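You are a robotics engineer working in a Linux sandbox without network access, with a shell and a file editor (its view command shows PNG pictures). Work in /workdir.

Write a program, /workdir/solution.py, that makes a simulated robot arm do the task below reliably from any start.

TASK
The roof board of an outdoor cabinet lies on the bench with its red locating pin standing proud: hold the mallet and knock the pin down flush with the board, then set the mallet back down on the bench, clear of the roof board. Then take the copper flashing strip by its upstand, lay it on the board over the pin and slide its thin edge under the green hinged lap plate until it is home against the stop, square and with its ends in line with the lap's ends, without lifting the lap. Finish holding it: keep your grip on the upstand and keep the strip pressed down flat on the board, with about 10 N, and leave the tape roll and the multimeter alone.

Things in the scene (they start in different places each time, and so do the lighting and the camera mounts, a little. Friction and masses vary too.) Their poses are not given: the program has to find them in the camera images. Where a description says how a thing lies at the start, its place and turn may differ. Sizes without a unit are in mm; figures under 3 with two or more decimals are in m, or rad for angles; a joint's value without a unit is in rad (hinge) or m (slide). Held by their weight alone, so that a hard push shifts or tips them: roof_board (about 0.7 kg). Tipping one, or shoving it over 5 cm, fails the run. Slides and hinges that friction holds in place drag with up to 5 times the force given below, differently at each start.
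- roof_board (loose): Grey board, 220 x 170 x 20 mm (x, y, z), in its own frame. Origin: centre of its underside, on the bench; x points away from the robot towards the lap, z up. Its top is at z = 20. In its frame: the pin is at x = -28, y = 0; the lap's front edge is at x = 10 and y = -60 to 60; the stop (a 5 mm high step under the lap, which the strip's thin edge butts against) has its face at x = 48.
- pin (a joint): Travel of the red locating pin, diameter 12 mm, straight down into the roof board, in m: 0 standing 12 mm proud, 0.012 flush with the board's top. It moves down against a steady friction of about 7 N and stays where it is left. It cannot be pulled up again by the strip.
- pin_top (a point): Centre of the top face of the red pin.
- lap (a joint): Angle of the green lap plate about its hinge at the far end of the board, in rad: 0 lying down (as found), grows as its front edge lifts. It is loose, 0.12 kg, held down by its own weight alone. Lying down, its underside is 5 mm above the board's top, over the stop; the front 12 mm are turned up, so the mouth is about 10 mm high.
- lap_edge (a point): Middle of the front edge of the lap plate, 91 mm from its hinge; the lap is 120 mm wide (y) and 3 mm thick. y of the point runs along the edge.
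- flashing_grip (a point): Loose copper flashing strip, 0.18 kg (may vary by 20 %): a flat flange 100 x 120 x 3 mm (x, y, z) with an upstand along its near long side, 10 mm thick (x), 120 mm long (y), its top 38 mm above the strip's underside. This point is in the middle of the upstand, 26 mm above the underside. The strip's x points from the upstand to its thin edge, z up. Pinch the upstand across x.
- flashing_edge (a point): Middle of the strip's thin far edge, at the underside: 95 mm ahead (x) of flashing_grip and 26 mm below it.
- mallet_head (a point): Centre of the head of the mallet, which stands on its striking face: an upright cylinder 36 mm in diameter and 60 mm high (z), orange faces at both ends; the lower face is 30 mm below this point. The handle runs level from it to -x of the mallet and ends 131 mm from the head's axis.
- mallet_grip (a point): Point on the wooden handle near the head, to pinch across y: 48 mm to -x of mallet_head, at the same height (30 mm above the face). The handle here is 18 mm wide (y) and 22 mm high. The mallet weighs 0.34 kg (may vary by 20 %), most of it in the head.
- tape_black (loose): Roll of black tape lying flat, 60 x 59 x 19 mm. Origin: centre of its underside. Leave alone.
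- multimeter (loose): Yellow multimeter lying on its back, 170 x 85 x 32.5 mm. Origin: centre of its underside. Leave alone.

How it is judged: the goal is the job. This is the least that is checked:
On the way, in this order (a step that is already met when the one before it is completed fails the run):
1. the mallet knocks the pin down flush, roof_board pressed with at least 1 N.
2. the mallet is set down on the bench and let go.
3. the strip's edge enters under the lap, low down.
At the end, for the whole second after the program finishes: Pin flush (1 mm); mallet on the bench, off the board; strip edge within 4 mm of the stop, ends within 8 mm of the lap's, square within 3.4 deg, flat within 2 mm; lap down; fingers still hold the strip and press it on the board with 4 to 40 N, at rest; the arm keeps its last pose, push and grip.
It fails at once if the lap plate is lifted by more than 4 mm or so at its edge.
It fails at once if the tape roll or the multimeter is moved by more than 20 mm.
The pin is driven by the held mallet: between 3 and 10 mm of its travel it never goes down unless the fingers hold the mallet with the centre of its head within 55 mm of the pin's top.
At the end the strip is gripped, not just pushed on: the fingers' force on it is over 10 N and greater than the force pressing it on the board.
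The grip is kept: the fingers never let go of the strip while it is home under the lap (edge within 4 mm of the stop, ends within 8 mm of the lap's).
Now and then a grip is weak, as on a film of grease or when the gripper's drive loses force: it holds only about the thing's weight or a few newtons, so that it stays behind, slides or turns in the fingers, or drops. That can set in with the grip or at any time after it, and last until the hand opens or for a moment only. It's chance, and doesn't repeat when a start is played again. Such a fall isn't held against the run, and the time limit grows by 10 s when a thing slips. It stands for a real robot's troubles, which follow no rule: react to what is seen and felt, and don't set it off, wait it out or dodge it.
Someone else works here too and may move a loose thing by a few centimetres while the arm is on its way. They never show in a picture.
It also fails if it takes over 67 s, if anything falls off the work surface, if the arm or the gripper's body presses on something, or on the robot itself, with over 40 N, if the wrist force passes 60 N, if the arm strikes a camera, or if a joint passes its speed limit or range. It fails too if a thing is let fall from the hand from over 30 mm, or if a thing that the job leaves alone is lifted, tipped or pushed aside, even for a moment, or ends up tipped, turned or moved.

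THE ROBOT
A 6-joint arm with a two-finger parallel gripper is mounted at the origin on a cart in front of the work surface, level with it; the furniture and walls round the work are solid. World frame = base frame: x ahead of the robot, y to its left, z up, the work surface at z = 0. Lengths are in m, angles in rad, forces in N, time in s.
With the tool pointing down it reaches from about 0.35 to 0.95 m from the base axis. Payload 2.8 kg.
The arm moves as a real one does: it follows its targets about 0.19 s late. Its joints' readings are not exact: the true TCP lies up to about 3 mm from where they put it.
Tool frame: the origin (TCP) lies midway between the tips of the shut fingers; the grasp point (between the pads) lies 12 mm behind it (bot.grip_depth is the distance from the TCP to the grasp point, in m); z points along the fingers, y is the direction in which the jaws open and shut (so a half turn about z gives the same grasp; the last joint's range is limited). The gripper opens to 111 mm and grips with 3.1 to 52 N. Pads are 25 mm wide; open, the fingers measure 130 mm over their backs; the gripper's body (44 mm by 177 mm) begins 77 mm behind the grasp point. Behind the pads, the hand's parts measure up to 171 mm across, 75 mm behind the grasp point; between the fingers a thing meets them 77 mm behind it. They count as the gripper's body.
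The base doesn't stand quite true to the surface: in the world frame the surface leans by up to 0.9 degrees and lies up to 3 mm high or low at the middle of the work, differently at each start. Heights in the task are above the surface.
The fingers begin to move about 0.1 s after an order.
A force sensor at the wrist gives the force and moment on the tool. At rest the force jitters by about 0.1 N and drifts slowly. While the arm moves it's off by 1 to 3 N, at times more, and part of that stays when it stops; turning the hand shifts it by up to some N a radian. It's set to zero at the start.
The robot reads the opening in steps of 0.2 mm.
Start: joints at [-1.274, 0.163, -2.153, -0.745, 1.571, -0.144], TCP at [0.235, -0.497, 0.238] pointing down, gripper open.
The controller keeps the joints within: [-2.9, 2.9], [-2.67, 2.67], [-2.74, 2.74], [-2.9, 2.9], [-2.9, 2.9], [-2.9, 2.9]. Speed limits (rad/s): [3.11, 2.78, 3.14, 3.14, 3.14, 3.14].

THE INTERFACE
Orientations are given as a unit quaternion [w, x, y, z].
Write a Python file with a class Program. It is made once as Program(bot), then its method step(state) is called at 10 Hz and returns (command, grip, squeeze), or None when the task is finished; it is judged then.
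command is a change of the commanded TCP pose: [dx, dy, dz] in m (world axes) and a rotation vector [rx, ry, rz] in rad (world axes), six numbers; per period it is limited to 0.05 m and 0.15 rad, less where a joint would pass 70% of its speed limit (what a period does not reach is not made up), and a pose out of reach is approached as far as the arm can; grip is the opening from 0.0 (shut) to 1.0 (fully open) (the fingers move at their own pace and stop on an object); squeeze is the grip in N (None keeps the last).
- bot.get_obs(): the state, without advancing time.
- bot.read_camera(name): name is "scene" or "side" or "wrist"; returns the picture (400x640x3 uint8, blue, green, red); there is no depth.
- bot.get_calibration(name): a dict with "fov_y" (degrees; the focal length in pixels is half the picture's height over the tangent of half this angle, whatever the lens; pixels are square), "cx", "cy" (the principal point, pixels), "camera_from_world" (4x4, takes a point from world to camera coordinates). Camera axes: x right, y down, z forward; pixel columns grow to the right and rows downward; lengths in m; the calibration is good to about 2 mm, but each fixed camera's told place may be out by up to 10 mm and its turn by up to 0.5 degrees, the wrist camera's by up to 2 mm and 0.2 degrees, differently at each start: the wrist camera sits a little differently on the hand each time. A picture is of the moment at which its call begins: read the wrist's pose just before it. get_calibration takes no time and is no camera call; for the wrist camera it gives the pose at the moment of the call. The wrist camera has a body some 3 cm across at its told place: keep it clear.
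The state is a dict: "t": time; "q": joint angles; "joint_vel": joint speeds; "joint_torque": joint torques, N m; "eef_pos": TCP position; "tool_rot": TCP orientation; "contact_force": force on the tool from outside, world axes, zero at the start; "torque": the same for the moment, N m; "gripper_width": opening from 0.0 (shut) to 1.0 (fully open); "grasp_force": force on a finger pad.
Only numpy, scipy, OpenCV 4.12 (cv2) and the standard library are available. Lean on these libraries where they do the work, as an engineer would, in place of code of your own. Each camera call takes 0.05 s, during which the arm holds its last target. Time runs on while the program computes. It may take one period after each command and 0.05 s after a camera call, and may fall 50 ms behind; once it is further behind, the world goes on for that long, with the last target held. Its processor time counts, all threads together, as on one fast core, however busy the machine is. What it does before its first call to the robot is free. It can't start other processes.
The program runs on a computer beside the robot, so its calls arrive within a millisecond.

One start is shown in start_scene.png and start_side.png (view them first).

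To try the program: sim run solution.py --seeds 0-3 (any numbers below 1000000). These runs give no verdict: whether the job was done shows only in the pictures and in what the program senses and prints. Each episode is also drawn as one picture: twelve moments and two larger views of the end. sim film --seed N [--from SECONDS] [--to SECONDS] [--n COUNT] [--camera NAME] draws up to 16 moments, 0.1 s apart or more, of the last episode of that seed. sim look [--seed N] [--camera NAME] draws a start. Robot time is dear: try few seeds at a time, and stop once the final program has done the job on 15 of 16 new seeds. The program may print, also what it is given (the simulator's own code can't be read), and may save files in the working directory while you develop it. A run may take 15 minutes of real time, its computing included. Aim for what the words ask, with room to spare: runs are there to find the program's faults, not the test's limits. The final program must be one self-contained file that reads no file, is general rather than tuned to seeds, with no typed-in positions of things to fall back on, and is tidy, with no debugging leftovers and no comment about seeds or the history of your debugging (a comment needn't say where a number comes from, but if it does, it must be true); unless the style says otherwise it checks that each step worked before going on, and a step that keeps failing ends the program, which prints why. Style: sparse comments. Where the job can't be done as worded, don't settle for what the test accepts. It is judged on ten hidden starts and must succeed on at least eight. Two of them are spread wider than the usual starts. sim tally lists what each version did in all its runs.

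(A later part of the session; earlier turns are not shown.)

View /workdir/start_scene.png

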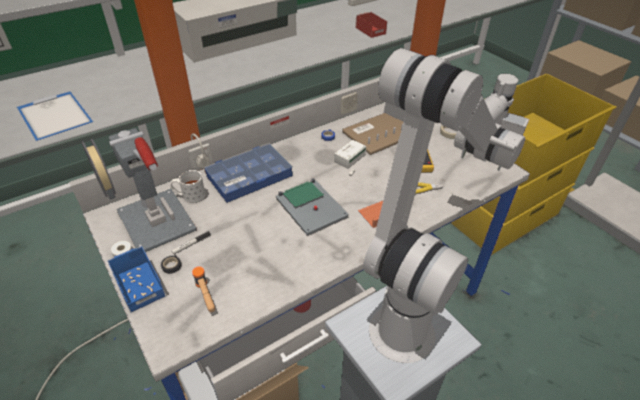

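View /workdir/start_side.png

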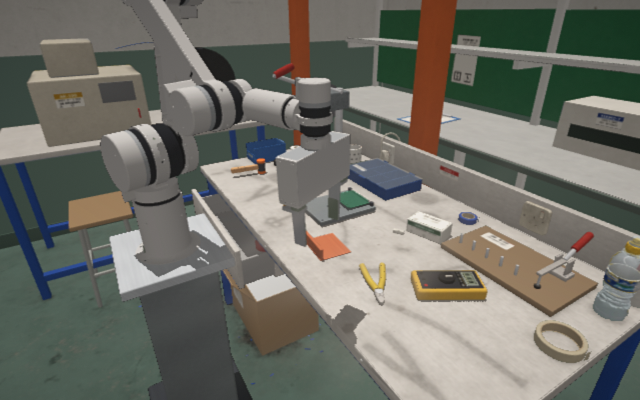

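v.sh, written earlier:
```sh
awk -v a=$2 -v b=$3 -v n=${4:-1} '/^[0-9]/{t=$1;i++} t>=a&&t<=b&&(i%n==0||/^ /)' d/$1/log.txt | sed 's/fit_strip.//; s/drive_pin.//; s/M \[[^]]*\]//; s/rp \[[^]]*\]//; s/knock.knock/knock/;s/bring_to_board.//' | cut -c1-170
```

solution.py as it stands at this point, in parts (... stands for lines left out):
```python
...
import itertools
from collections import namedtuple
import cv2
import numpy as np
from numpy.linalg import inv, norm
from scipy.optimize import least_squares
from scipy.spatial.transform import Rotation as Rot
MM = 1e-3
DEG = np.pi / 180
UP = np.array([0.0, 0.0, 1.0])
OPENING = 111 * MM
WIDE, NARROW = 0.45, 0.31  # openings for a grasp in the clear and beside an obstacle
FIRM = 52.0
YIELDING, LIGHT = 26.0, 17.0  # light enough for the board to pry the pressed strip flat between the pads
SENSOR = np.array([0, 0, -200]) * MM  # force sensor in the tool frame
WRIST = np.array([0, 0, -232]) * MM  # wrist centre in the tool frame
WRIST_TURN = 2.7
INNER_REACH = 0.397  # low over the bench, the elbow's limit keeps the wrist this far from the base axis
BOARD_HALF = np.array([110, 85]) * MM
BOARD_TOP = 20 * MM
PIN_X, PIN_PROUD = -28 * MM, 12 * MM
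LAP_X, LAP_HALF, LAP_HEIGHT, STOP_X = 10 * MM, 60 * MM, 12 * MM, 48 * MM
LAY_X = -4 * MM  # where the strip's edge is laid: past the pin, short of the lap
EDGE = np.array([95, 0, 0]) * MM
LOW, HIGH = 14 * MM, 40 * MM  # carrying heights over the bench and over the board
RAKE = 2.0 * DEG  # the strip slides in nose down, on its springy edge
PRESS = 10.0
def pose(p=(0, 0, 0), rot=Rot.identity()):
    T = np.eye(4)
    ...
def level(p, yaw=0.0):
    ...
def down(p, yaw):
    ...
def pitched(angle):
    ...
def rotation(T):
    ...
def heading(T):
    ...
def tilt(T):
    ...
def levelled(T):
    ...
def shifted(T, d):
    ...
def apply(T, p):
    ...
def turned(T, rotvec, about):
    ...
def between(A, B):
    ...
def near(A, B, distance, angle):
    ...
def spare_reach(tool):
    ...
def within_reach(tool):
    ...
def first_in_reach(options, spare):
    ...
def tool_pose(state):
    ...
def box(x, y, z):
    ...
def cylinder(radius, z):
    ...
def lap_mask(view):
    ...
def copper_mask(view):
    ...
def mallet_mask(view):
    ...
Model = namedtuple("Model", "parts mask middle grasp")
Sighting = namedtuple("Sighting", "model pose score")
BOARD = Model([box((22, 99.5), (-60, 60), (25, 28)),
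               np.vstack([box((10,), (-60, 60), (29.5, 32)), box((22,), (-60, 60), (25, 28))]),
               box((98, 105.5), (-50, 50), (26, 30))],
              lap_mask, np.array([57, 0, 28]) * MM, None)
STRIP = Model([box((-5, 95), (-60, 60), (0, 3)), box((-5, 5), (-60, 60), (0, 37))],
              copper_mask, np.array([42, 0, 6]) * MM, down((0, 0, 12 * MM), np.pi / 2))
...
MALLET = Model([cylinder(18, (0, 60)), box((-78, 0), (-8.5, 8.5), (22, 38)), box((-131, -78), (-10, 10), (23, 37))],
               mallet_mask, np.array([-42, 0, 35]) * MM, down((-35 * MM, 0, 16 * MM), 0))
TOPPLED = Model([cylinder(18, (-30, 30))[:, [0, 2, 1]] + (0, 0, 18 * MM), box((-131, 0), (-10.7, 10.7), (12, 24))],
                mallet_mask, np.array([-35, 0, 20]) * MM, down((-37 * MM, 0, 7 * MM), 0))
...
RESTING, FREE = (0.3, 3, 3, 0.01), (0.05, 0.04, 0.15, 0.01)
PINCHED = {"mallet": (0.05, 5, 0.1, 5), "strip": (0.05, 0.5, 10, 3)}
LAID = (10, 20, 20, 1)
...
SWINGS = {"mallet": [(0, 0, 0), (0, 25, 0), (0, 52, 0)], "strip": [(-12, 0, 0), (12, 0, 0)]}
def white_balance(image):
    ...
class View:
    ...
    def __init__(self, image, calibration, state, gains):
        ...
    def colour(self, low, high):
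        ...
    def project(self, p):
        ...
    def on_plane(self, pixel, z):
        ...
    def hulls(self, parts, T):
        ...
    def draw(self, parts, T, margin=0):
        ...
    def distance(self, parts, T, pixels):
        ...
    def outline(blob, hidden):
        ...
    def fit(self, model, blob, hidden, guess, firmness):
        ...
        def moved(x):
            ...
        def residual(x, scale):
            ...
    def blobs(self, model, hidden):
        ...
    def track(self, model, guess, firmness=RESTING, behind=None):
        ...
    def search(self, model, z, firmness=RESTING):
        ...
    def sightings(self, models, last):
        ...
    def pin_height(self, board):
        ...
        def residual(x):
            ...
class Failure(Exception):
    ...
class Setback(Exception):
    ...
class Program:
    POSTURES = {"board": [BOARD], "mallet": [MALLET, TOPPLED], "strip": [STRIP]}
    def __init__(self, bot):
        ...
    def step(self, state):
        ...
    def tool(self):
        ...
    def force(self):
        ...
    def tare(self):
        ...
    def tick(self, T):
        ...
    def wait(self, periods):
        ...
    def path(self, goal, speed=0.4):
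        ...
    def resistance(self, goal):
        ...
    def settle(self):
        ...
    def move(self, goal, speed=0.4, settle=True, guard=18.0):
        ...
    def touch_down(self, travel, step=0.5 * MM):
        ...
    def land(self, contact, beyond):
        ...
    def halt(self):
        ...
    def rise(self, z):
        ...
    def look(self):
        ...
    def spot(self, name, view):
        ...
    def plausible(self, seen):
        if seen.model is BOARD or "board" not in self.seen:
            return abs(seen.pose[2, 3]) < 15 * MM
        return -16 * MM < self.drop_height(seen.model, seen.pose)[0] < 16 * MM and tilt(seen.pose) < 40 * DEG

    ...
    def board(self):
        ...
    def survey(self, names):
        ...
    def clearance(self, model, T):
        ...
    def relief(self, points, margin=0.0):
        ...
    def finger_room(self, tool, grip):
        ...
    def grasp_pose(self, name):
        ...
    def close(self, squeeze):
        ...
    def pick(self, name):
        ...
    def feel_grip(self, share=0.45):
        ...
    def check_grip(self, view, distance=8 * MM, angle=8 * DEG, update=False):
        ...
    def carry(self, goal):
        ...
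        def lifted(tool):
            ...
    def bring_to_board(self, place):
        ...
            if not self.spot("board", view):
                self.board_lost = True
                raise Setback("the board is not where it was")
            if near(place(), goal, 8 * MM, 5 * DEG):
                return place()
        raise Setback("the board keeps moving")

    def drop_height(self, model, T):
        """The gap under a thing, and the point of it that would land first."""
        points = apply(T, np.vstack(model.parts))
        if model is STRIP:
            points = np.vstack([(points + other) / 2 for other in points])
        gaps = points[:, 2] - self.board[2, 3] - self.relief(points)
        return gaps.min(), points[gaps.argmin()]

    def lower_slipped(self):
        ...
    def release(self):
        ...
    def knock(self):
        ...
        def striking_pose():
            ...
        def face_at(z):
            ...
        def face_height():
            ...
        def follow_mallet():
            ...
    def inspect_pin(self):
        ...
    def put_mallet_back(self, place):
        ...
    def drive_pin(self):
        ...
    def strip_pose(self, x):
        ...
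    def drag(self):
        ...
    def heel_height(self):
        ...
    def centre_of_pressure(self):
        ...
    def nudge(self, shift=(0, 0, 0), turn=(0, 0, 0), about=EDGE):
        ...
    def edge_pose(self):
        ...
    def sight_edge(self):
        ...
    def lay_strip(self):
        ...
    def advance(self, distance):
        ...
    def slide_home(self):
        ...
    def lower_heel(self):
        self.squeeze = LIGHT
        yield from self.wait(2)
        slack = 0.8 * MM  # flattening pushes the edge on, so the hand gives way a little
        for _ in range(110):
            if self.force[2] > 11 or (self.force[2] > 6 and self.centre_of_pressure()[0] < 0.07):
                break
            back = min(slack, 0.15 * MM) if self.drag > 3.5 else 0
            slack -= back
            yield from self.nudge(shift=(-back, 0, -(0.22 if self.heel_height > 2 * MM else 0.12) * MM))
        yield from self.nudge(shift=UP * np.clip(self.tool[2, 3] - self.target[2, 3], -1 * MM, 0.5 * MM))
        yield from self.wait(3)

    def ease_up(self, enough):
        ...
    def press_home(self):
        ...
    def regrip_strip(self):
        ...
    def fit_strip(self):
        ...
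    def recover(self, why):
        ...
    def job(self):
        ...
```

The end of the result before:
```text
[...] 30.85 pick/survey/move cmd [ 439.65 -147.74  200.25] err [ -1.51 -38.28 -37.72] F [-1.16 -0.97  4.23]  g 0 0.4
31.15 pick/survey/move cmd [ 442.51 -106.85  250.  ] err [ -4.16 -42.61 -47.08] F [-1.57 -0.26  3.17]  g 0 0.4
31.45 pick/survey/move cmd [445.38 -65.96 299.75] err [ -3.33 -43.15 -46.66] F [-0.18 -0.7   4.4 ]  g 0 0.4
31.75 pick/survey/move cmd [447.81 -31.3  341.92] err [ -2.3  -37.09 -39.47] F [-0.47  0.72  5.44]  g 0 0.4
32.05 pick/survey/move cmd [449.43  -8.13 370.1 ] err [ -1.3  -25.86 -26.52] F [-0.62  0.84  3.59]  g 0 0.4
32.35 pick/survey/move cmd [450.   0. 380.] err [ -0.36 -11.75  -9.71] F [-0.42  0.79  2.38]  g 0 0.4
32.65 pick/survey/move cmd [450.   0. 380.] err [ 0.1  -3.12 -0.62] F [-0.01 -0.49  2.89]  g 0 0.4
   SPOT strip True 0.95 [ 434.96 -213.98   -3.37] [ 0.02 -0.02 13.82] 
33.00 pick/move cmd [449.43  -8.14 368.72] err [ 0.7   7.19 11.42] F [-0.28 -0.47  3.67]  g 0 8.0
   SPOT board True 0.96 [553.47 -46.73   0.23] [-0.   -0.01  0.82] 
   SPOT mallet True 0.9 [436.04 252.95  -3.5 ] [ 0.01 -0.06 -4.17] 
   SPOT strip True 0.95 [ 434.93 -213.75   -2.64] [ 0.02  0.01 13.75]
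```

```bash
cd /workdir; sh v.sh r9086 29.2 33.1 1 | cut -c1-160;  sh v.sh r9086 41 48 2 | cut -c1-160; sh v.sh r9086 51 57 2 | cut -c1-160
```

```text
29.23 slide_home/advance/nudge cmd [385.7   13.93  36.78] err [-5.21 -0.67  3.45] F [-0.67  0.51  1.72]  g 26 9.9 cop [ 95.   -52.57]  [0.1  4.54]
29.33 slide_home/advance/nudge cmd [388.2   13.88  36.78] err [-6.12 -0.65  2.25] F [-0.52 -0.01  3.64]  g 26 9.9 cop [74.24 -5.71]  [0.1  4.14]
29.43 slide_home/advance/nudge cmd [390.7   13.66  36.78] err [-8.42 -0.24  0.11] F [-0.74  0.11  4.06]  g 26 9.9 cop [95.   -9.03]  [0.14 4.04]
29.53 slide_home/advance/nudge cmd [393.17  13.63  36.66] err [-10.88  -0.08  -0.96] F [-1.04  0.26  3.84]  g 26 9.9 cop [77.27 -3.76]  [0.18 4.1 ]
29.63 slide_home/advance/nudge cmd [395.65  14.18  36.43] err [-9.01 -1.36  0.14] F [-0.71  0.11  0.43]  g 26 9.9 cop [58.66  0.93]  [0.11 3.67]
29.73 slide_home/advance/nudge cmd [398.11  14.6   36.21] err [-8.12 -2.34 -0.  ] F [-0.53  0.7  -0.19]  g 26 9.9 cop [ 36.95 -60.  ]  [0.09 3.57]
29.83 slide_home/advance/nudge cmd [400.58  14.78  35.98] err [-8.03 -2.74 -0.26] F [-0.32  0.02  0.66]  g 26 9.9 cop [26.07  9.19]  [0.14 3.54]
29.93 slide_home/advance/nudge cmd [403.03  14.48  35.76] err [-7.72 -2.19 -0.07] F [-1.11  0.26  0.19]  g 26 9.9 cop [ 92.42 -23.85]  [0.11 3.4 ]
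30.03 slide_home/advance/nudge cmd [405.47  13.56  35.53] err [-7.11 -0.43  0.65] F [-0.19 -0.05 -0.54]  g 26 9.9 cop [11.25 12.8 ]  [0.1  3.18]
30.13 slide_home/advance/nudge cmd [407.91  12.94  35.31] err [-6.7   0.68  1.22] F [-0.75 -0.21  0.31]  g 26 9.9 cop [58.89 25.62]  [0.1  2.97]
30.23 slide_home/advance/nudge cmd [410.38  13.01  35.08] err [-6.51  0.36  1.71] F [-0.7  -0.14 -0.74]  g 26 9.9 cop [30.52 26.26]  [0.08 2.79]
30.33 slide_home/advance/nudge cmd [412.84  13.19  34.86] err [-6.1  -0.2   2.35] F [-0.55  0.55 -0.45]  g 26 9.9 cop [ -5.   -49.87]  [0.07 2.56]
30.43 slide_home/advance/nudge cmd [415.31  13.37  34.63] err [-5.61 -0.75  3.02] F [-0.61 -0.08 -0.63]  g 26 9.9 cop [-5.   18.33]  [0.06 2.33]
   EDGE [29.48 -1.27 21.4 ] [ 0.03  2.11 -0.17] 0.87
30.53 slide_home/advance/nudge cmd [416.64  14.22  34.68] err [-4.06 -2.05  3.33] F [-0.05  0.1  -0.58]  g 26 9.9 cop [-5.    1.03]  [0.03 2.11]
30.68 slide_home/advance/nudge cmd [417.9   13.54  34.56] err [-2.74 -0.81  2.07] F [-0.61 -0.19 -0.01]  g 26 9.9 cop [ 1.44 13.94]  [0.08 2.09]
30.78 slide_home/advance/nudge cmd [419.17  13.    34.45] err [-3.29  0.26  1.2 ] F [-0.64  0.04 -0.87]  g 26 9.9 cop [ 6.51 -4.01]  [0.08 2.19]
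30.88 slide_home/advance/nudge cmd [420.45  12.84  34.33] err [-3.31  0.51  1.15] F [-0.61  0.02 -1.12]  g 26 9.9 cop [-5.    0.67]  [0.09 2.17]
30.98 slide_home/advance/nudge cmd [421.74  12.96  34.27] err [-3.24  0.14  1.17] F [-0.11  0.42 -0.79]  g 26 9.9 cop [ -5.   -38.21]  [0.08 2.1 ]
31.08 slide_home/advance/nudge cmd [423.04  13.01  34.27] err [-3.36 -0.03  0.95] F [-0.07  0.18 -0.51]  g 26 9.9 cop [ -5.   -40.34]  [0.08 2.05]
31.18 slide_home/advance/nudge cmd [424.34  13.    34.27] err [-3.51 -0.08  0.65] F [ 0.03  0.2  -0.54]  g 26 9.9 cop [ -5.   -22.49]  [0.11 2.03]
31.28 slide_home/advance/nudge cmd [425.64  13.07  34.27] err [-3.6  -0.31  0.45] F [-0.58 -0.27 -0.08]  g 26 9.9 cop [-2.19 25.65]  [0.11 2.03]
31.38 slide_home/advance/nudge cmd [426.95  13.21  34.27] err [-3.69 -0.68  0.17] F [0.11 0.09 0.33]  g 26 9.9 cop [-5.    0.89]  [0.11 2.04]
31.48 slide_home/advance/nudge cmd [428.25  13.25  34.27] err [-3.95 -0.85 -0.25] F [-0.73  0.37 -0.19]  g 26 9.9 cop [ 51.09 -31.33]  [0.12 2.1 ]
31.58 slide_home/advance/nudge cmd [429.55  13.23  34.27] err [-4.24 -0.89 -0.69] F [-0.03  0.5  -0.17]  g 26 9.9 cop [ -5.   -48.34]  [0.12 2.16]
31.68 slide_home/advance/nudge cmd [429.89  12.76  34.27] err [-3.42 -0.   -1.  ] F [-0.1  -0.17  2.  ]  g 26 9.9 cop [40.23  8.91]  [0.13 2.19]
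31.78 slide_home/advance/nudge cmd [430.23  12.56  34.27] err [-2.59  0.38 -1.23] F [-0.58  0.42  2.78]  g 26 9.9 cop [ 80.82 -22.66]  [0.13 2.21]
31.88 slide_home/advance/nudge cmd [430.59  12.65  34.27] err [-1.95  0.17 -0.81] F [-0.18  0.19  0.48]  g 26 9.9 cop [  1.11 -10.16]  [0.13 2.18]
31.98 slide_home/advance/nudge cmd [430.94  12.7   34.27] err [-1.52  0.02 -0.15] F [-0.69 -0.04 -0.11]  g 26 9.9 cop [41.99  9.02]  [0.11 2.1 ]
32.08 slide_home/advance/nudge cmd [431.29  12.75  34.27] err [-1.25 -0.12  0.21] F [-0.58  0.25 -0.51]  g 26 9.9 cop [ -5.   -19.98]  [0.11 2.06]
32.18 slide_home/nudge cmd [429.63  12.71  34.27] err [ 0.5  -0.09  0.16] F [-3.38  0.25  0.68]  g 26 9.9 cop [14.12  4.74]  [0.12 2.09]
32.28 press_home/lower_heel cmd [429.63  12.71  34.27] err [ 0.48 -0.09  0.09] F [-5.4   0.58  0.55]  g 26 9.9 cop [ 60.03 -18.86]  [0.12 2.12]
32.38 press_home/lower_heel cmd [429.63  12.71  34.27] err [ 0.51 -0.12  0.11] F [-4.91  0.42  0.93]  g 17 9.9 cop [ 47.58 -11.69]  [0.11 2.12]
32.48 press_home/lower_heel/nudge cmd [429.48  12.72  34.15] err [ 0.69 -0.11  0.24] F [-4.58  0.44  0.57]  g 17 9.9 cop [ 13.92 -15.27]  [0.12 2.11]
32.58 press_home/lower_heel/nudge cmd [429.33  12.72  34.03] err [ 0.82 -0.1   0.35] F [-4.67  0.23  0.48]  g 17 9.9 cop [23.    2.85]  [0.11 2.12]
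32.68 press_home/lower_heel/nudge cmd [429.18  12.72  33.91] err [ 0.95 -0.12  0.45] F [-4.74  0.41  0.55]  g 17 9.9 cop [ 29.02 -18.28]  [0.11 2.12]
32.78 press_home/lower_heel/nudge cmd [429.03  12.73  33.69] err [ 1.82 -0.24  1.29] F [-3.72  0.67 -1.13]  g 17 9.9 cop [ -5.   -38.68]  [0.09 1.95]
32.88 press_home/lower_heel/nudge cmd [428.88  12.73  33.47] err [ 2.54 -0.32  2.05] F [-3.89  0.51 -1.48]  g 17 9.9 cop [ -5.  -18.6]  [0.07 1.81]
32.98 press_home/lower_heel/nudge cmd [428.88  12.73  33.25] err [ 2.73 -0.33  2.76] F [-1.04 -0.32 -0.92]  g 17 9.9 cop [-5.   52.69]  [0.06 1.69]
33.08 press_home/lower_heel/nudge cmd [428.88  12.73  33.03] err [ 2.58 -0.32  3.29] F [-0.13 -0.03 -0.78]  g 17 9.9 cop [-5.   20.93]  [0.05 1.62]
41.03 regrip_strip/ease_up/nudge cmd [408.18  12.7   35.11] err [ 0.01 -0.28  0.79] F [ 0.61 -0.13  1.34]  g 25 10.2 cop [21.8  11.16]  [0.19 2.79]
   EDGE [24.21 -0.72 17.11] [0.18 2.78 0.05] 0.95
41.23 slide_home/advance/nudge cmd [410.62  13.63  35.72] err [-2.38 -1.23  0.73] F [ 0.15 -0.06  1.17]  g 25 9.9 cop [49.68  2.32]  [0.18 2.78]
41.48 slide_home/advance/nudge cmd [415.53  13.6   35.27] err [-6.96 -1.26  2.25] F [ 0.02 -0.07  1.23]  g 26 9.9 cop [24.92 23.58]  [0.18 2.72]
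41.68 slide_home/advance/nudge cmd [420.46  14.14  34.83] err [-8.41 -2.35  3.55] F [0.68 0.74 0.66]  g 26 9.9 cop [ -5. -60.]  [0.12 2.39]
   EDGE [32.27 -2.55 20.33] [ 0.07  2.08 -0.6 ] 0.95
41.93 slide_home/advance/nudge cmd [423.04  14.21  34.71] err [-3.33 -2.58  2.63] F [ 0.19 -0.01 -0.53]  g 26 9.9 cop [-5.    3.27]  [0.09 1.91]
42.13 slide_home/advance/nudge cmd [425.59  12.16  34.71] err [-3.25  1.29  1.8 ] F [-0.15  0.37  0.01]  g 26 9.9 cop [ -5.   -31.44]  [0.14 1.86]
42.33 slide_home/advance/nudge cmd [428.19  11.96  34.71] err [-3.36  1.19  1.29] F [-0.72  0.13  2.29]  g 26 9.9 cop [93.07 -0.27]  [0.17 1.88]
42.53 slide_home/advance/nudge cmd [429.84  11.92  34.71] err [-2.77  0.89  0.57] F [-0.93 -0.15  4.41]  g 26 9.9 cop [84.25  9.12]  [0.18 1.97]
42.73 slide_home/advance/nudge cmd [430.54  12.05  34.71] err [-1.75  0.48 -0.05] F [-1.42  0.12  5.27]  g 26 10.2 cop [95.   -0.22]  [0.19 2.05]
42.93 slide_home/advance/nudge cmd [431.24  12.11  34.71] err [-1.09  0.28  0.97] F [-0.82  0.43  3.84]  g 26 9.9 cop [ 80.05 -24.39]  [0.19 1.95]
43.13 slide_home/advance/nudge cmd [431.95  12.16  34.71] err [-0.83  0.15  1.35] F [-0.83 -0.29  1.9 ]  g 26 9.9 cop [95.   33.94]  [0.21 1.9 ]
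43.33 press_home/lower_heel cmd [430.76  12.24  34.71] err [0.59 0.04 1.27] F [-4.23  1.38  3.49]  g 26 9.9 cop [ 85.16 -22.19]  [0.21 1.94]
43.53 press_home/lower_heel/nudge cmd [430.76  12.24  34.59] err [0.6  0.03 1.4 ] F [-2.74  0.35  2.91]  g 17 9.9 cop [95.   -7.31]  [0.21 1.94]
43.73 press_home/lower_heel/nudge cmd [430.76  12.24  34.35] err [0.59 0.02 1.63] F [-1.19 -0.07  1.88]  g 10 9.9 cop [95.    2.94]  [0.2  1.94]
43.93 press_home/lower_heel/nudge cmd [430.76  12.24  34.11] err [0.66 0.01 1.93] F [-3.14  0.23  2.37]  g 10 9.9 cop [95.   -0.46]  [0.2  1.93]
44.13 press_home/lower_heel/nudge cmd [430.46  12.25  33.67] err [ 1.66 -0.11  3.02] F [-4.32  0.42  0.39]  g 10 9.9 cop [ -5.   -46.03]  [0.18 1.75]
44.33 press_home/lower_heel/nudge cmd [430.16  12.25  33.23] err [ 2.83 -0.24  4.2 ] F [-4.57  0.12  0.35]  g 10 9.9 cop [ 1.15 -0.27]  [0.15 1.55]
44.53 press_home/lower_heel/nudge cmd [430.01  12.26  32.79] err [ 2.86 -0.46  3.7 ] F [-3.77  0.74  2.12]  g 10 9.9 cop [ 95.   -19.44]  [0.15 1.55]
44.73 press_home/lower_heel/nudge cmd [430.01  12.26  32.55] err [ 1.74 -0.66  2.88] F [0.37 0.2  2.13]  g 10 10.2 cop [ 60.53 -17.82]  [0.17 1.66]
44.93 press_home/lower_heel/nudge cmd [430.01  12.26  32.31] err [ 0.9  -0.54  2.27] F [-0.42  0.17  2.16]  g 10 10.2 cop [ 95.   -22.13]  [0.19 1.78]
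45.13 press_home/lower_heel/nudge cmd [430.01  12.26  32.07] err [ 0.62 -0.51  2.15] F [0.38 0.5  2.18]  g 10 10.4 cop [ 76.71 -44.28]  [0.19 1.81]
45.33 press_home/lower_heel/nudge cmd [430.01  12.26  31.83] err [ 0.56 -0.5   2.07] F [0.47 0.29 2.45]  g 10 10.4 cop [ 62.26 -18.51]  [0.19 1.83]
45.53 press_home/lower_heel/nudge cmd [430.01  12.26  31.59] err [ 0.46 -0.46  2.  ] F [0.43 0.23 2.19]  g 10 10.4 cop [ 76.23 -13.27]  [0.19 1.84]
45.73 press_home/lower_heel/nudge cmd [430.01  12.26  31.35] err [ 0.39 -0.46  1.97] F [0.24 0.21 2.45]  g 10 10.4 cop [ 86.32 -22.37]  [0.19 1.85]
45.93 press_home/lower_heel/nudge cmd [430.01  12.26  31.11] err [ 0.31 -0.45  1.93] F [0.44 0.32 2.53]  g 10 10.4 cop [ 62.36 -23.48]  [0.2  1.86]
46.13 press_home/lower_heel/nudge cmd [430.01  12.26  30.87] err [ 0.26 -0.44  1.93] F [0.41 0.21 2.56]  g 10 10.4 cop [ 62.54 -18.13]  [0.2  1.86]
46.33 press_home/lower_heel/nudge cmd [430.01  12.26  30.63] err [ 0.23 -0.43  1.93] F [0.64 0.18 2.17]  g 10 10.4 cop [ 51.08 -22.58]  [0.2  1.87]
46.53 press_home/lower_heel/nudge cmd [430.01  12.26  30.39] err [ 0.21 -0.45  1.92] F [ 0.46 -0.08  2.24]  g 10 10.4 cop [66.12  1.89]  [0.19 1.87]
46.73 press_home/lower_heel/nudge cmd [430.01  12.26  30.15] err [ 0.13 -0.4   1.88] F [ 0.52 -0.02  2.23]  g 10 10.4 cop [57.92 -2.85]  [0.2  1.88]
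46.93 press_home/lower_heel/nudge cmd [430.01  12.26  29.91] err [ 0.12 -0.43  1.89] F [ 0.42 -0.07  2.37]  g 10 10.4 cop [68.32  4.92]  [0.2  1.88]
47.13 press_home/lower_heel/nudge cmd [430.01  12.26  29.67] err [ 0.09 -0.42  1.88] F [0.2  0.57 2.39]  g 10 10.4 cop [ 91.69 -46.38]  [0.2  1.88]
47.33 press_home/lower_heel/nudge cmd [430.01  12.26  29.43] err [ 0.02 -0.4   1.88] F [0.35 0.1  2.35]  g 10 10.4 cop [67.51 -8.7 ]  [0.2  1.89]
47.53 regrip_strip/move cmd [428.92  12.26  29.46] err [ 1.06 -0.41  1.57] F [0.33 0.06 2.08]  g 10 10.4 cop [81.1  -4.19]  [0.2  1.89]
47.73 regrip_strip/move cmd [421.46  12.32  30.53] err [ 8.61 -0.61  0.48] F [-0.77  0.26  2.12]  g 10 10.4 cop [95.   -2.23]  [0.16 1.86]
47.93 regrip_strip/move cmd [412.15  12.39  31.86] err [12.78  0.12 -1.01] F [-0.03  0.05  2.04]  g 10 10.4 cop [95.   -9.55]  [0.19 2.1 ]
51.13 regrip_strip/ease_up/nudge cmd [408.21  12.13  34.79] err [ 0.21 -0.02  0.  ] F [-0.57  0.37  1.98]  g 26 9.9 cop [ 87.49 -17.67]  [0.16 2.62]
   EDGE [23.12 -0.22 16.92] [0.16 2.59 0.07] 0.95
51.38 slide_home/advance/nudge cmd [413.19  12.42  34.64] err [-4.59 -0.33  0.59] F [-0.59  0.35  1.3 ]  g 26 9.9 cop [ 70.97 -26.12]  [0.16 2.58]
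51.58 slide_home/advance/nudge cmd [418.11  12.41  34.19] err [-8.94 -0.43  0.31] F [-0.55  0.45  3.12]  g 26 10.2 cop [ 73.1  -22.65]  [0.2  2.79]
   EDGE [31.08 -1.55 17.68] [ 0.12  2.31 -0.02] 0.94
51.78 slide_home/advance/nudge cmd [421.86  13.37  33.83] err [-5.76 -2.53  1.53] F [0.24 0.73 0.28]  g 26 9.9 cop [ -5. -60.]  [0.12 2.31]
52.03 slide_home/advance/nudge cmd [424.45  13.39  33.73] err [-2.33 -2.51  2.58] F [0.32 0.05 0.54]  g 26 9.9 cop [-5.   -9.47]  [0.05 1.82]
52.23 slide_home/advance/nudge cmd [427.01  11.75  33.73] err [-3.09  0.89  0.86] F [-0.73  0.34  1.97]  g 26 9.9 cop [95.    9.18]  [0.05 1.91]
52.43 slide_home/advance/nudge cmd [429.61  11.71  33.73] err [-3.29  0.84  0.25] F [-1.24  0.66  3.94]  g 26 9.9 cop [ 95.   -18.05]  [0.12 1.94]
52.63 slide_home/advance/nudge cmd [431.26  11.82  33.73] err [-2.82  0.48 -0.54] F [-1.77  0.    5.58]  g 26 10.2 cop [95.    3.93]  [0.16 2.04]
52.83 slide_home/advance/nudge cmd [431.97  11.93  33.73] err [-1.75  0.16 -1.15] F [-1.93  0.18  6.16]  g 26 10.2 cop [95.   -2.24]  [0.18 2.12]
53.03 slide_home/advance/nudge cmd [432.67  11.99  33.93] err [-1.59 -0.02 -1.54] F [-2.76  0.33 10.32]  g 26 10.2 cop [67.62 -1.24]  [0.19 2.13]
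53.23 slide_home/advance/nudge cmd [433.37  12.07  34.13] err [-1.68 -0.21 -1.72] F [-2.15  0.7   6.95]  g 26 10.2 cop [ 95.  -15.5]  [0.19 2.16]
53.43 slide_home/nudge cmd [431.59  11.97  34.13] err [ 0.5  -0.19 -1.6 ] F [-3.64 -0.68  6.93]  g 26 10.2 cop [95.    0.26]  [0.19 2.21]
53.63 press_home/lower_heel cmd [431.59  11.97  34.13] err [ 0.54 -0.22 -1.64] F [-2.99 -0.93  4.69]  g 17 10.4 cop [95.   -4.98]  [0.19 2.23]
53.83 press_home/lower_heel/nudge cmd [431.44  11.97  33.89] err [ 0.92 -0.28 -0.92] F [-7.21 -1.39  5.32]  g 17 10.2 cop [81.7  -1.91]  [0.17 2.18]
54.03 press_home/lower_heel/nudge cmd [431.14  11.98  33.65] err [ 1.4  -0.28 -0.37] F [-8.01 -0.67  4.88]  g 17 10.2 cop [91.27  0.58]  [0.17 2.14]
54.23 press_home/lower_heel/nudge cmd [430.84  11.99  33.41] err [ 1.73 -0.32 -0.12] F [-8.23 -0.57  4.82]  g 17 10.2 cop [95.   -4.01]  [0.17 2.13]
54.43 press_home/lower_heel/nudge cmd [430.79  11.99  33.17] err [ 1.89 -0.29  0.59] F [-5.22 -0.12  3.1 ]  g 17 10.2 cop [95.   -1.94]  [0.16 2.02]
54.63 press_home/lower_heel/nudge cmd [430.79  11.99  32.93] err [ 2.01 -0.22  1.71] F [-0.84  0.64  0.68]  g 17 9.9 cop [ 18.17 -23.18]  [0.17 1.81]
54.83 press_home/lower_heel/nudge cmd [430.79  11.99  32.69] err [ 1.74 -0.14  2.3 ] F [-0.06  0.53  0.16]  g 17 9.9 cop [ -5.   -43.08]  [0.16 1.72]
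55.03 press_home/lower_heel/nudge cmd [430.79  11.99  32.45] err [ 1.19 -0.05  1.45] F [1.12 0.28 2.97]  g 17 9.9 cop [ 52.16 -30.09]  [0.17 1.8 ]
55.23 press_home/lower_heel/nudge cmd [430.79  11.99  32.21] err [0.72 0.01 0.96] F [1.05 0.16 4.47]  g 17 10.2 cop [ 64.62 -13.51]  [0.18 1.87]
55.43 press_home/lower_heel/nudge cmd [430.79  11.99  31.97] err [0.48 0.06 0.8 ] F [0.74 0.17 4.55]  g 17 10.2 cop [ 87.22 -19.88]  [0.18 1.91]
55.63 press_home/lower_heel/nudge cmd [430.79  11.99  32.35] err [0.37 0.07 0.11] F [-0.18  0.22  6.51]  g 17 10.2 cop [ 69.52 -10.09]  [0.18 1.92]
55.83 press_home/lower_heel cmd [430.79  11.99  32.35] err [0.42 0.05 0.07] F [-2.4   0.6  10.06]  g 17 10.2 cop [ 47.12 -14.09]  [0.18 1.91]
56.03 press_home cmd [430.79  11.99  32.35] err [0.41 0.07 0.05] F [-2.52  0.18  9.75]  g 17 10.2 cop [51.82 -4.1 ]  [0.18 1.91]
56.23 press_home cmd [430.79  11.99  32.35] err [0.47 0.05 0.08] F [-1.7   0.1  10.71]  g 31 10.2 cop [64.2  -4.17]  [0.18 1.9 ]
56.43 press_home cmd [430.79  11.99  32.35] err [0.49 0.05 0.11] F [-1.92  0.06 10.68]  g 31 10.2 cop [67.68 -4.08]  [0.18 1.9 ]
56.63 press_home cmd [430.79  11.99  32.35] err [0.46 0.04 0.09] F [-1.73  0.13 10.64]  g 31 10.2 cop [64.32 -5.02]  [0.18 1.9 ]
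56.83 press_home cmd [430.79  11.99  32.35] err [0.44 0.03 0.1 ] F [-1.69  0.24 10.66]  g 31 10.2 cop [62.94 -7.62]  [0.18 1.9 ]
   EDGE [46.13 -0.02 15.4 ] [0.18 1.91 0.03] 0.95
```

```bash
cd /workdir; cp solution.py v68.py; cat > e1.py <<'E'
exec(open('ed.py').read())
rep('''        return -16 * MM < self.drop_height(seen.model, seen.pose)[0] < 16 * MM and tilt(seen.pose) < 40 * DEG
''','''        sunk = self.drop_height(seen.model, seen.pose, -10 * MM)[0] < -16 * MM
        afloat = self.drop_height(seen.model, seen.pose, 10 * MM)[0] > 16 * MM
        return not sunk and not afloat and tilt(seen.pose) < 40 * DEG
''')
rep("def drop_height(self, model, T):","def drop_height(self, model, T, margin=0.0):")
rep("self.board[2, 3] - self.relief(points)","self.board[2, 3] - self.relief(points, margin)")
rep('''        slack = 0.8 * MM  # flattening pushes the edge on, so the hand gives way a little
''','''        lead = 0.0  # flattening pushes the edge on, so the hand gives and takes to keep it lightly on the stop
''')
rep('''            back = min(slack, 0.15 * MM) if self.drag > 4.5 else 0
''' if 'drag > 4.5' in s else '''            back = min(slack, 0.15 * MM) if self.drag > 3.5 else 0
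''','''            forward = np.clip(np.interp(self.drag, (0.5, 1.5, 3, 4), (0.08, 0, 0, -0.15)), -0.8 - lead, 0.6 - lead)
''')
rep("            slack -= back\n","            lead += forward\n")
rep("shift=(-back, 0, -(0.22 if self.heel_height > 2 * MM else 0.12) * MM)","shift=np.array([forward, 0, -0.22 if self.heel_height > 2 * MM else -0.12]) * MM")
open('solution.py','w').write(s)
E
python3 e1.py; python3 -m pyflakes solution.py; awk 'length>120' solution.py; sed -n '/def lower_heel/,/def ease_up/p' solution.py; cat solution.py dev.py > run.py; sim run run.py --seeds 415;  sim run run.py --seeds 410
```

```text
    def lower_heel(self):
        self.squeeze = LIGHT
        yield from self.wait(2)
        lead = 0.0  # flattening pushes the edge on, so the hand gives and takes to keep it lightly on the stop
        for _ in range(110):
            if self.force[2] > 11 or (self.force[2] > 6 and self.centre_of_pressure()[0] < 0.07):
                break
            forward = np.clip(np.interp(self.drag, (0.5, 1.5, 3, 4), (0.08, 0, 0, -0.15)), -0.8 - lead, 0.6 - lead)
            lead += forward
            yield from self.nudge(shift=np.array([forward, 0, -0.22 if self.heel_height > 2 * MM else -0.12]) * MM)
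        yield from self.nudge(shift=UP * np.clip(self.tool[2, 3] - self.target[2, 3], -1 * MM, 0.5 * MM))
        yield from self.wait(3)

    def ease_up(self, enough):
seed 415: ran (40.45 s)
  peaks (forces smoothed over 0.04 s; joint_speed as a share of its limit): {'wrist_N': 17.81, 'joint_speed': 0.59}
  printed:
    d/r3931
    knocked t 14.2 flush-vision -0.2 force 18.0 proud 0.14
    pin seen 0.00 at 15.7
    Done: strip 0.7 mm from the stop, -1.0 mm off line, -0.4 deg off square, pressed with 13.7 N
    end t 38.0
    edge [47.28 -1.14 15.21] [-0.04  1.99 -0.46] F [-10.03  -0.05  13.67] -> [-9.82 -0.04 13.73] cop [56.87 -2.27] grasp 30
seed 415 drawn, picture: /workdir/pics/film_79_415.png
1 run
seed 410: ran (38.29 s, 0.09 s of it while the program computed)
  peaks (forces smoothed over 0.04 s; joint_speed as a share of its limit): {'wrist_N': 22.12, 'joint_speed': 0.38}
  printed:
    d/r9086
    knocked t 14.3 flush-vision -0.8 force 19.0 proud 0.20
    pin seen 0.00 at 15.8
    Done: strip 0.9 mm from the stop, -0.1 mm off line, -0.0 deg off square, pressed with 11.2 N
    end t 35.8
    edge [46.61 -0.8  16.43] [ 0.09  2.02 -0.26] F [-1.97 -0.12 11.22] -> [0.23 0.03 2.85] cop [72.05  3.16] grasp 21
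seed 410 drawn, picture: /workdir/pics/film_80_410.png
1 run
```

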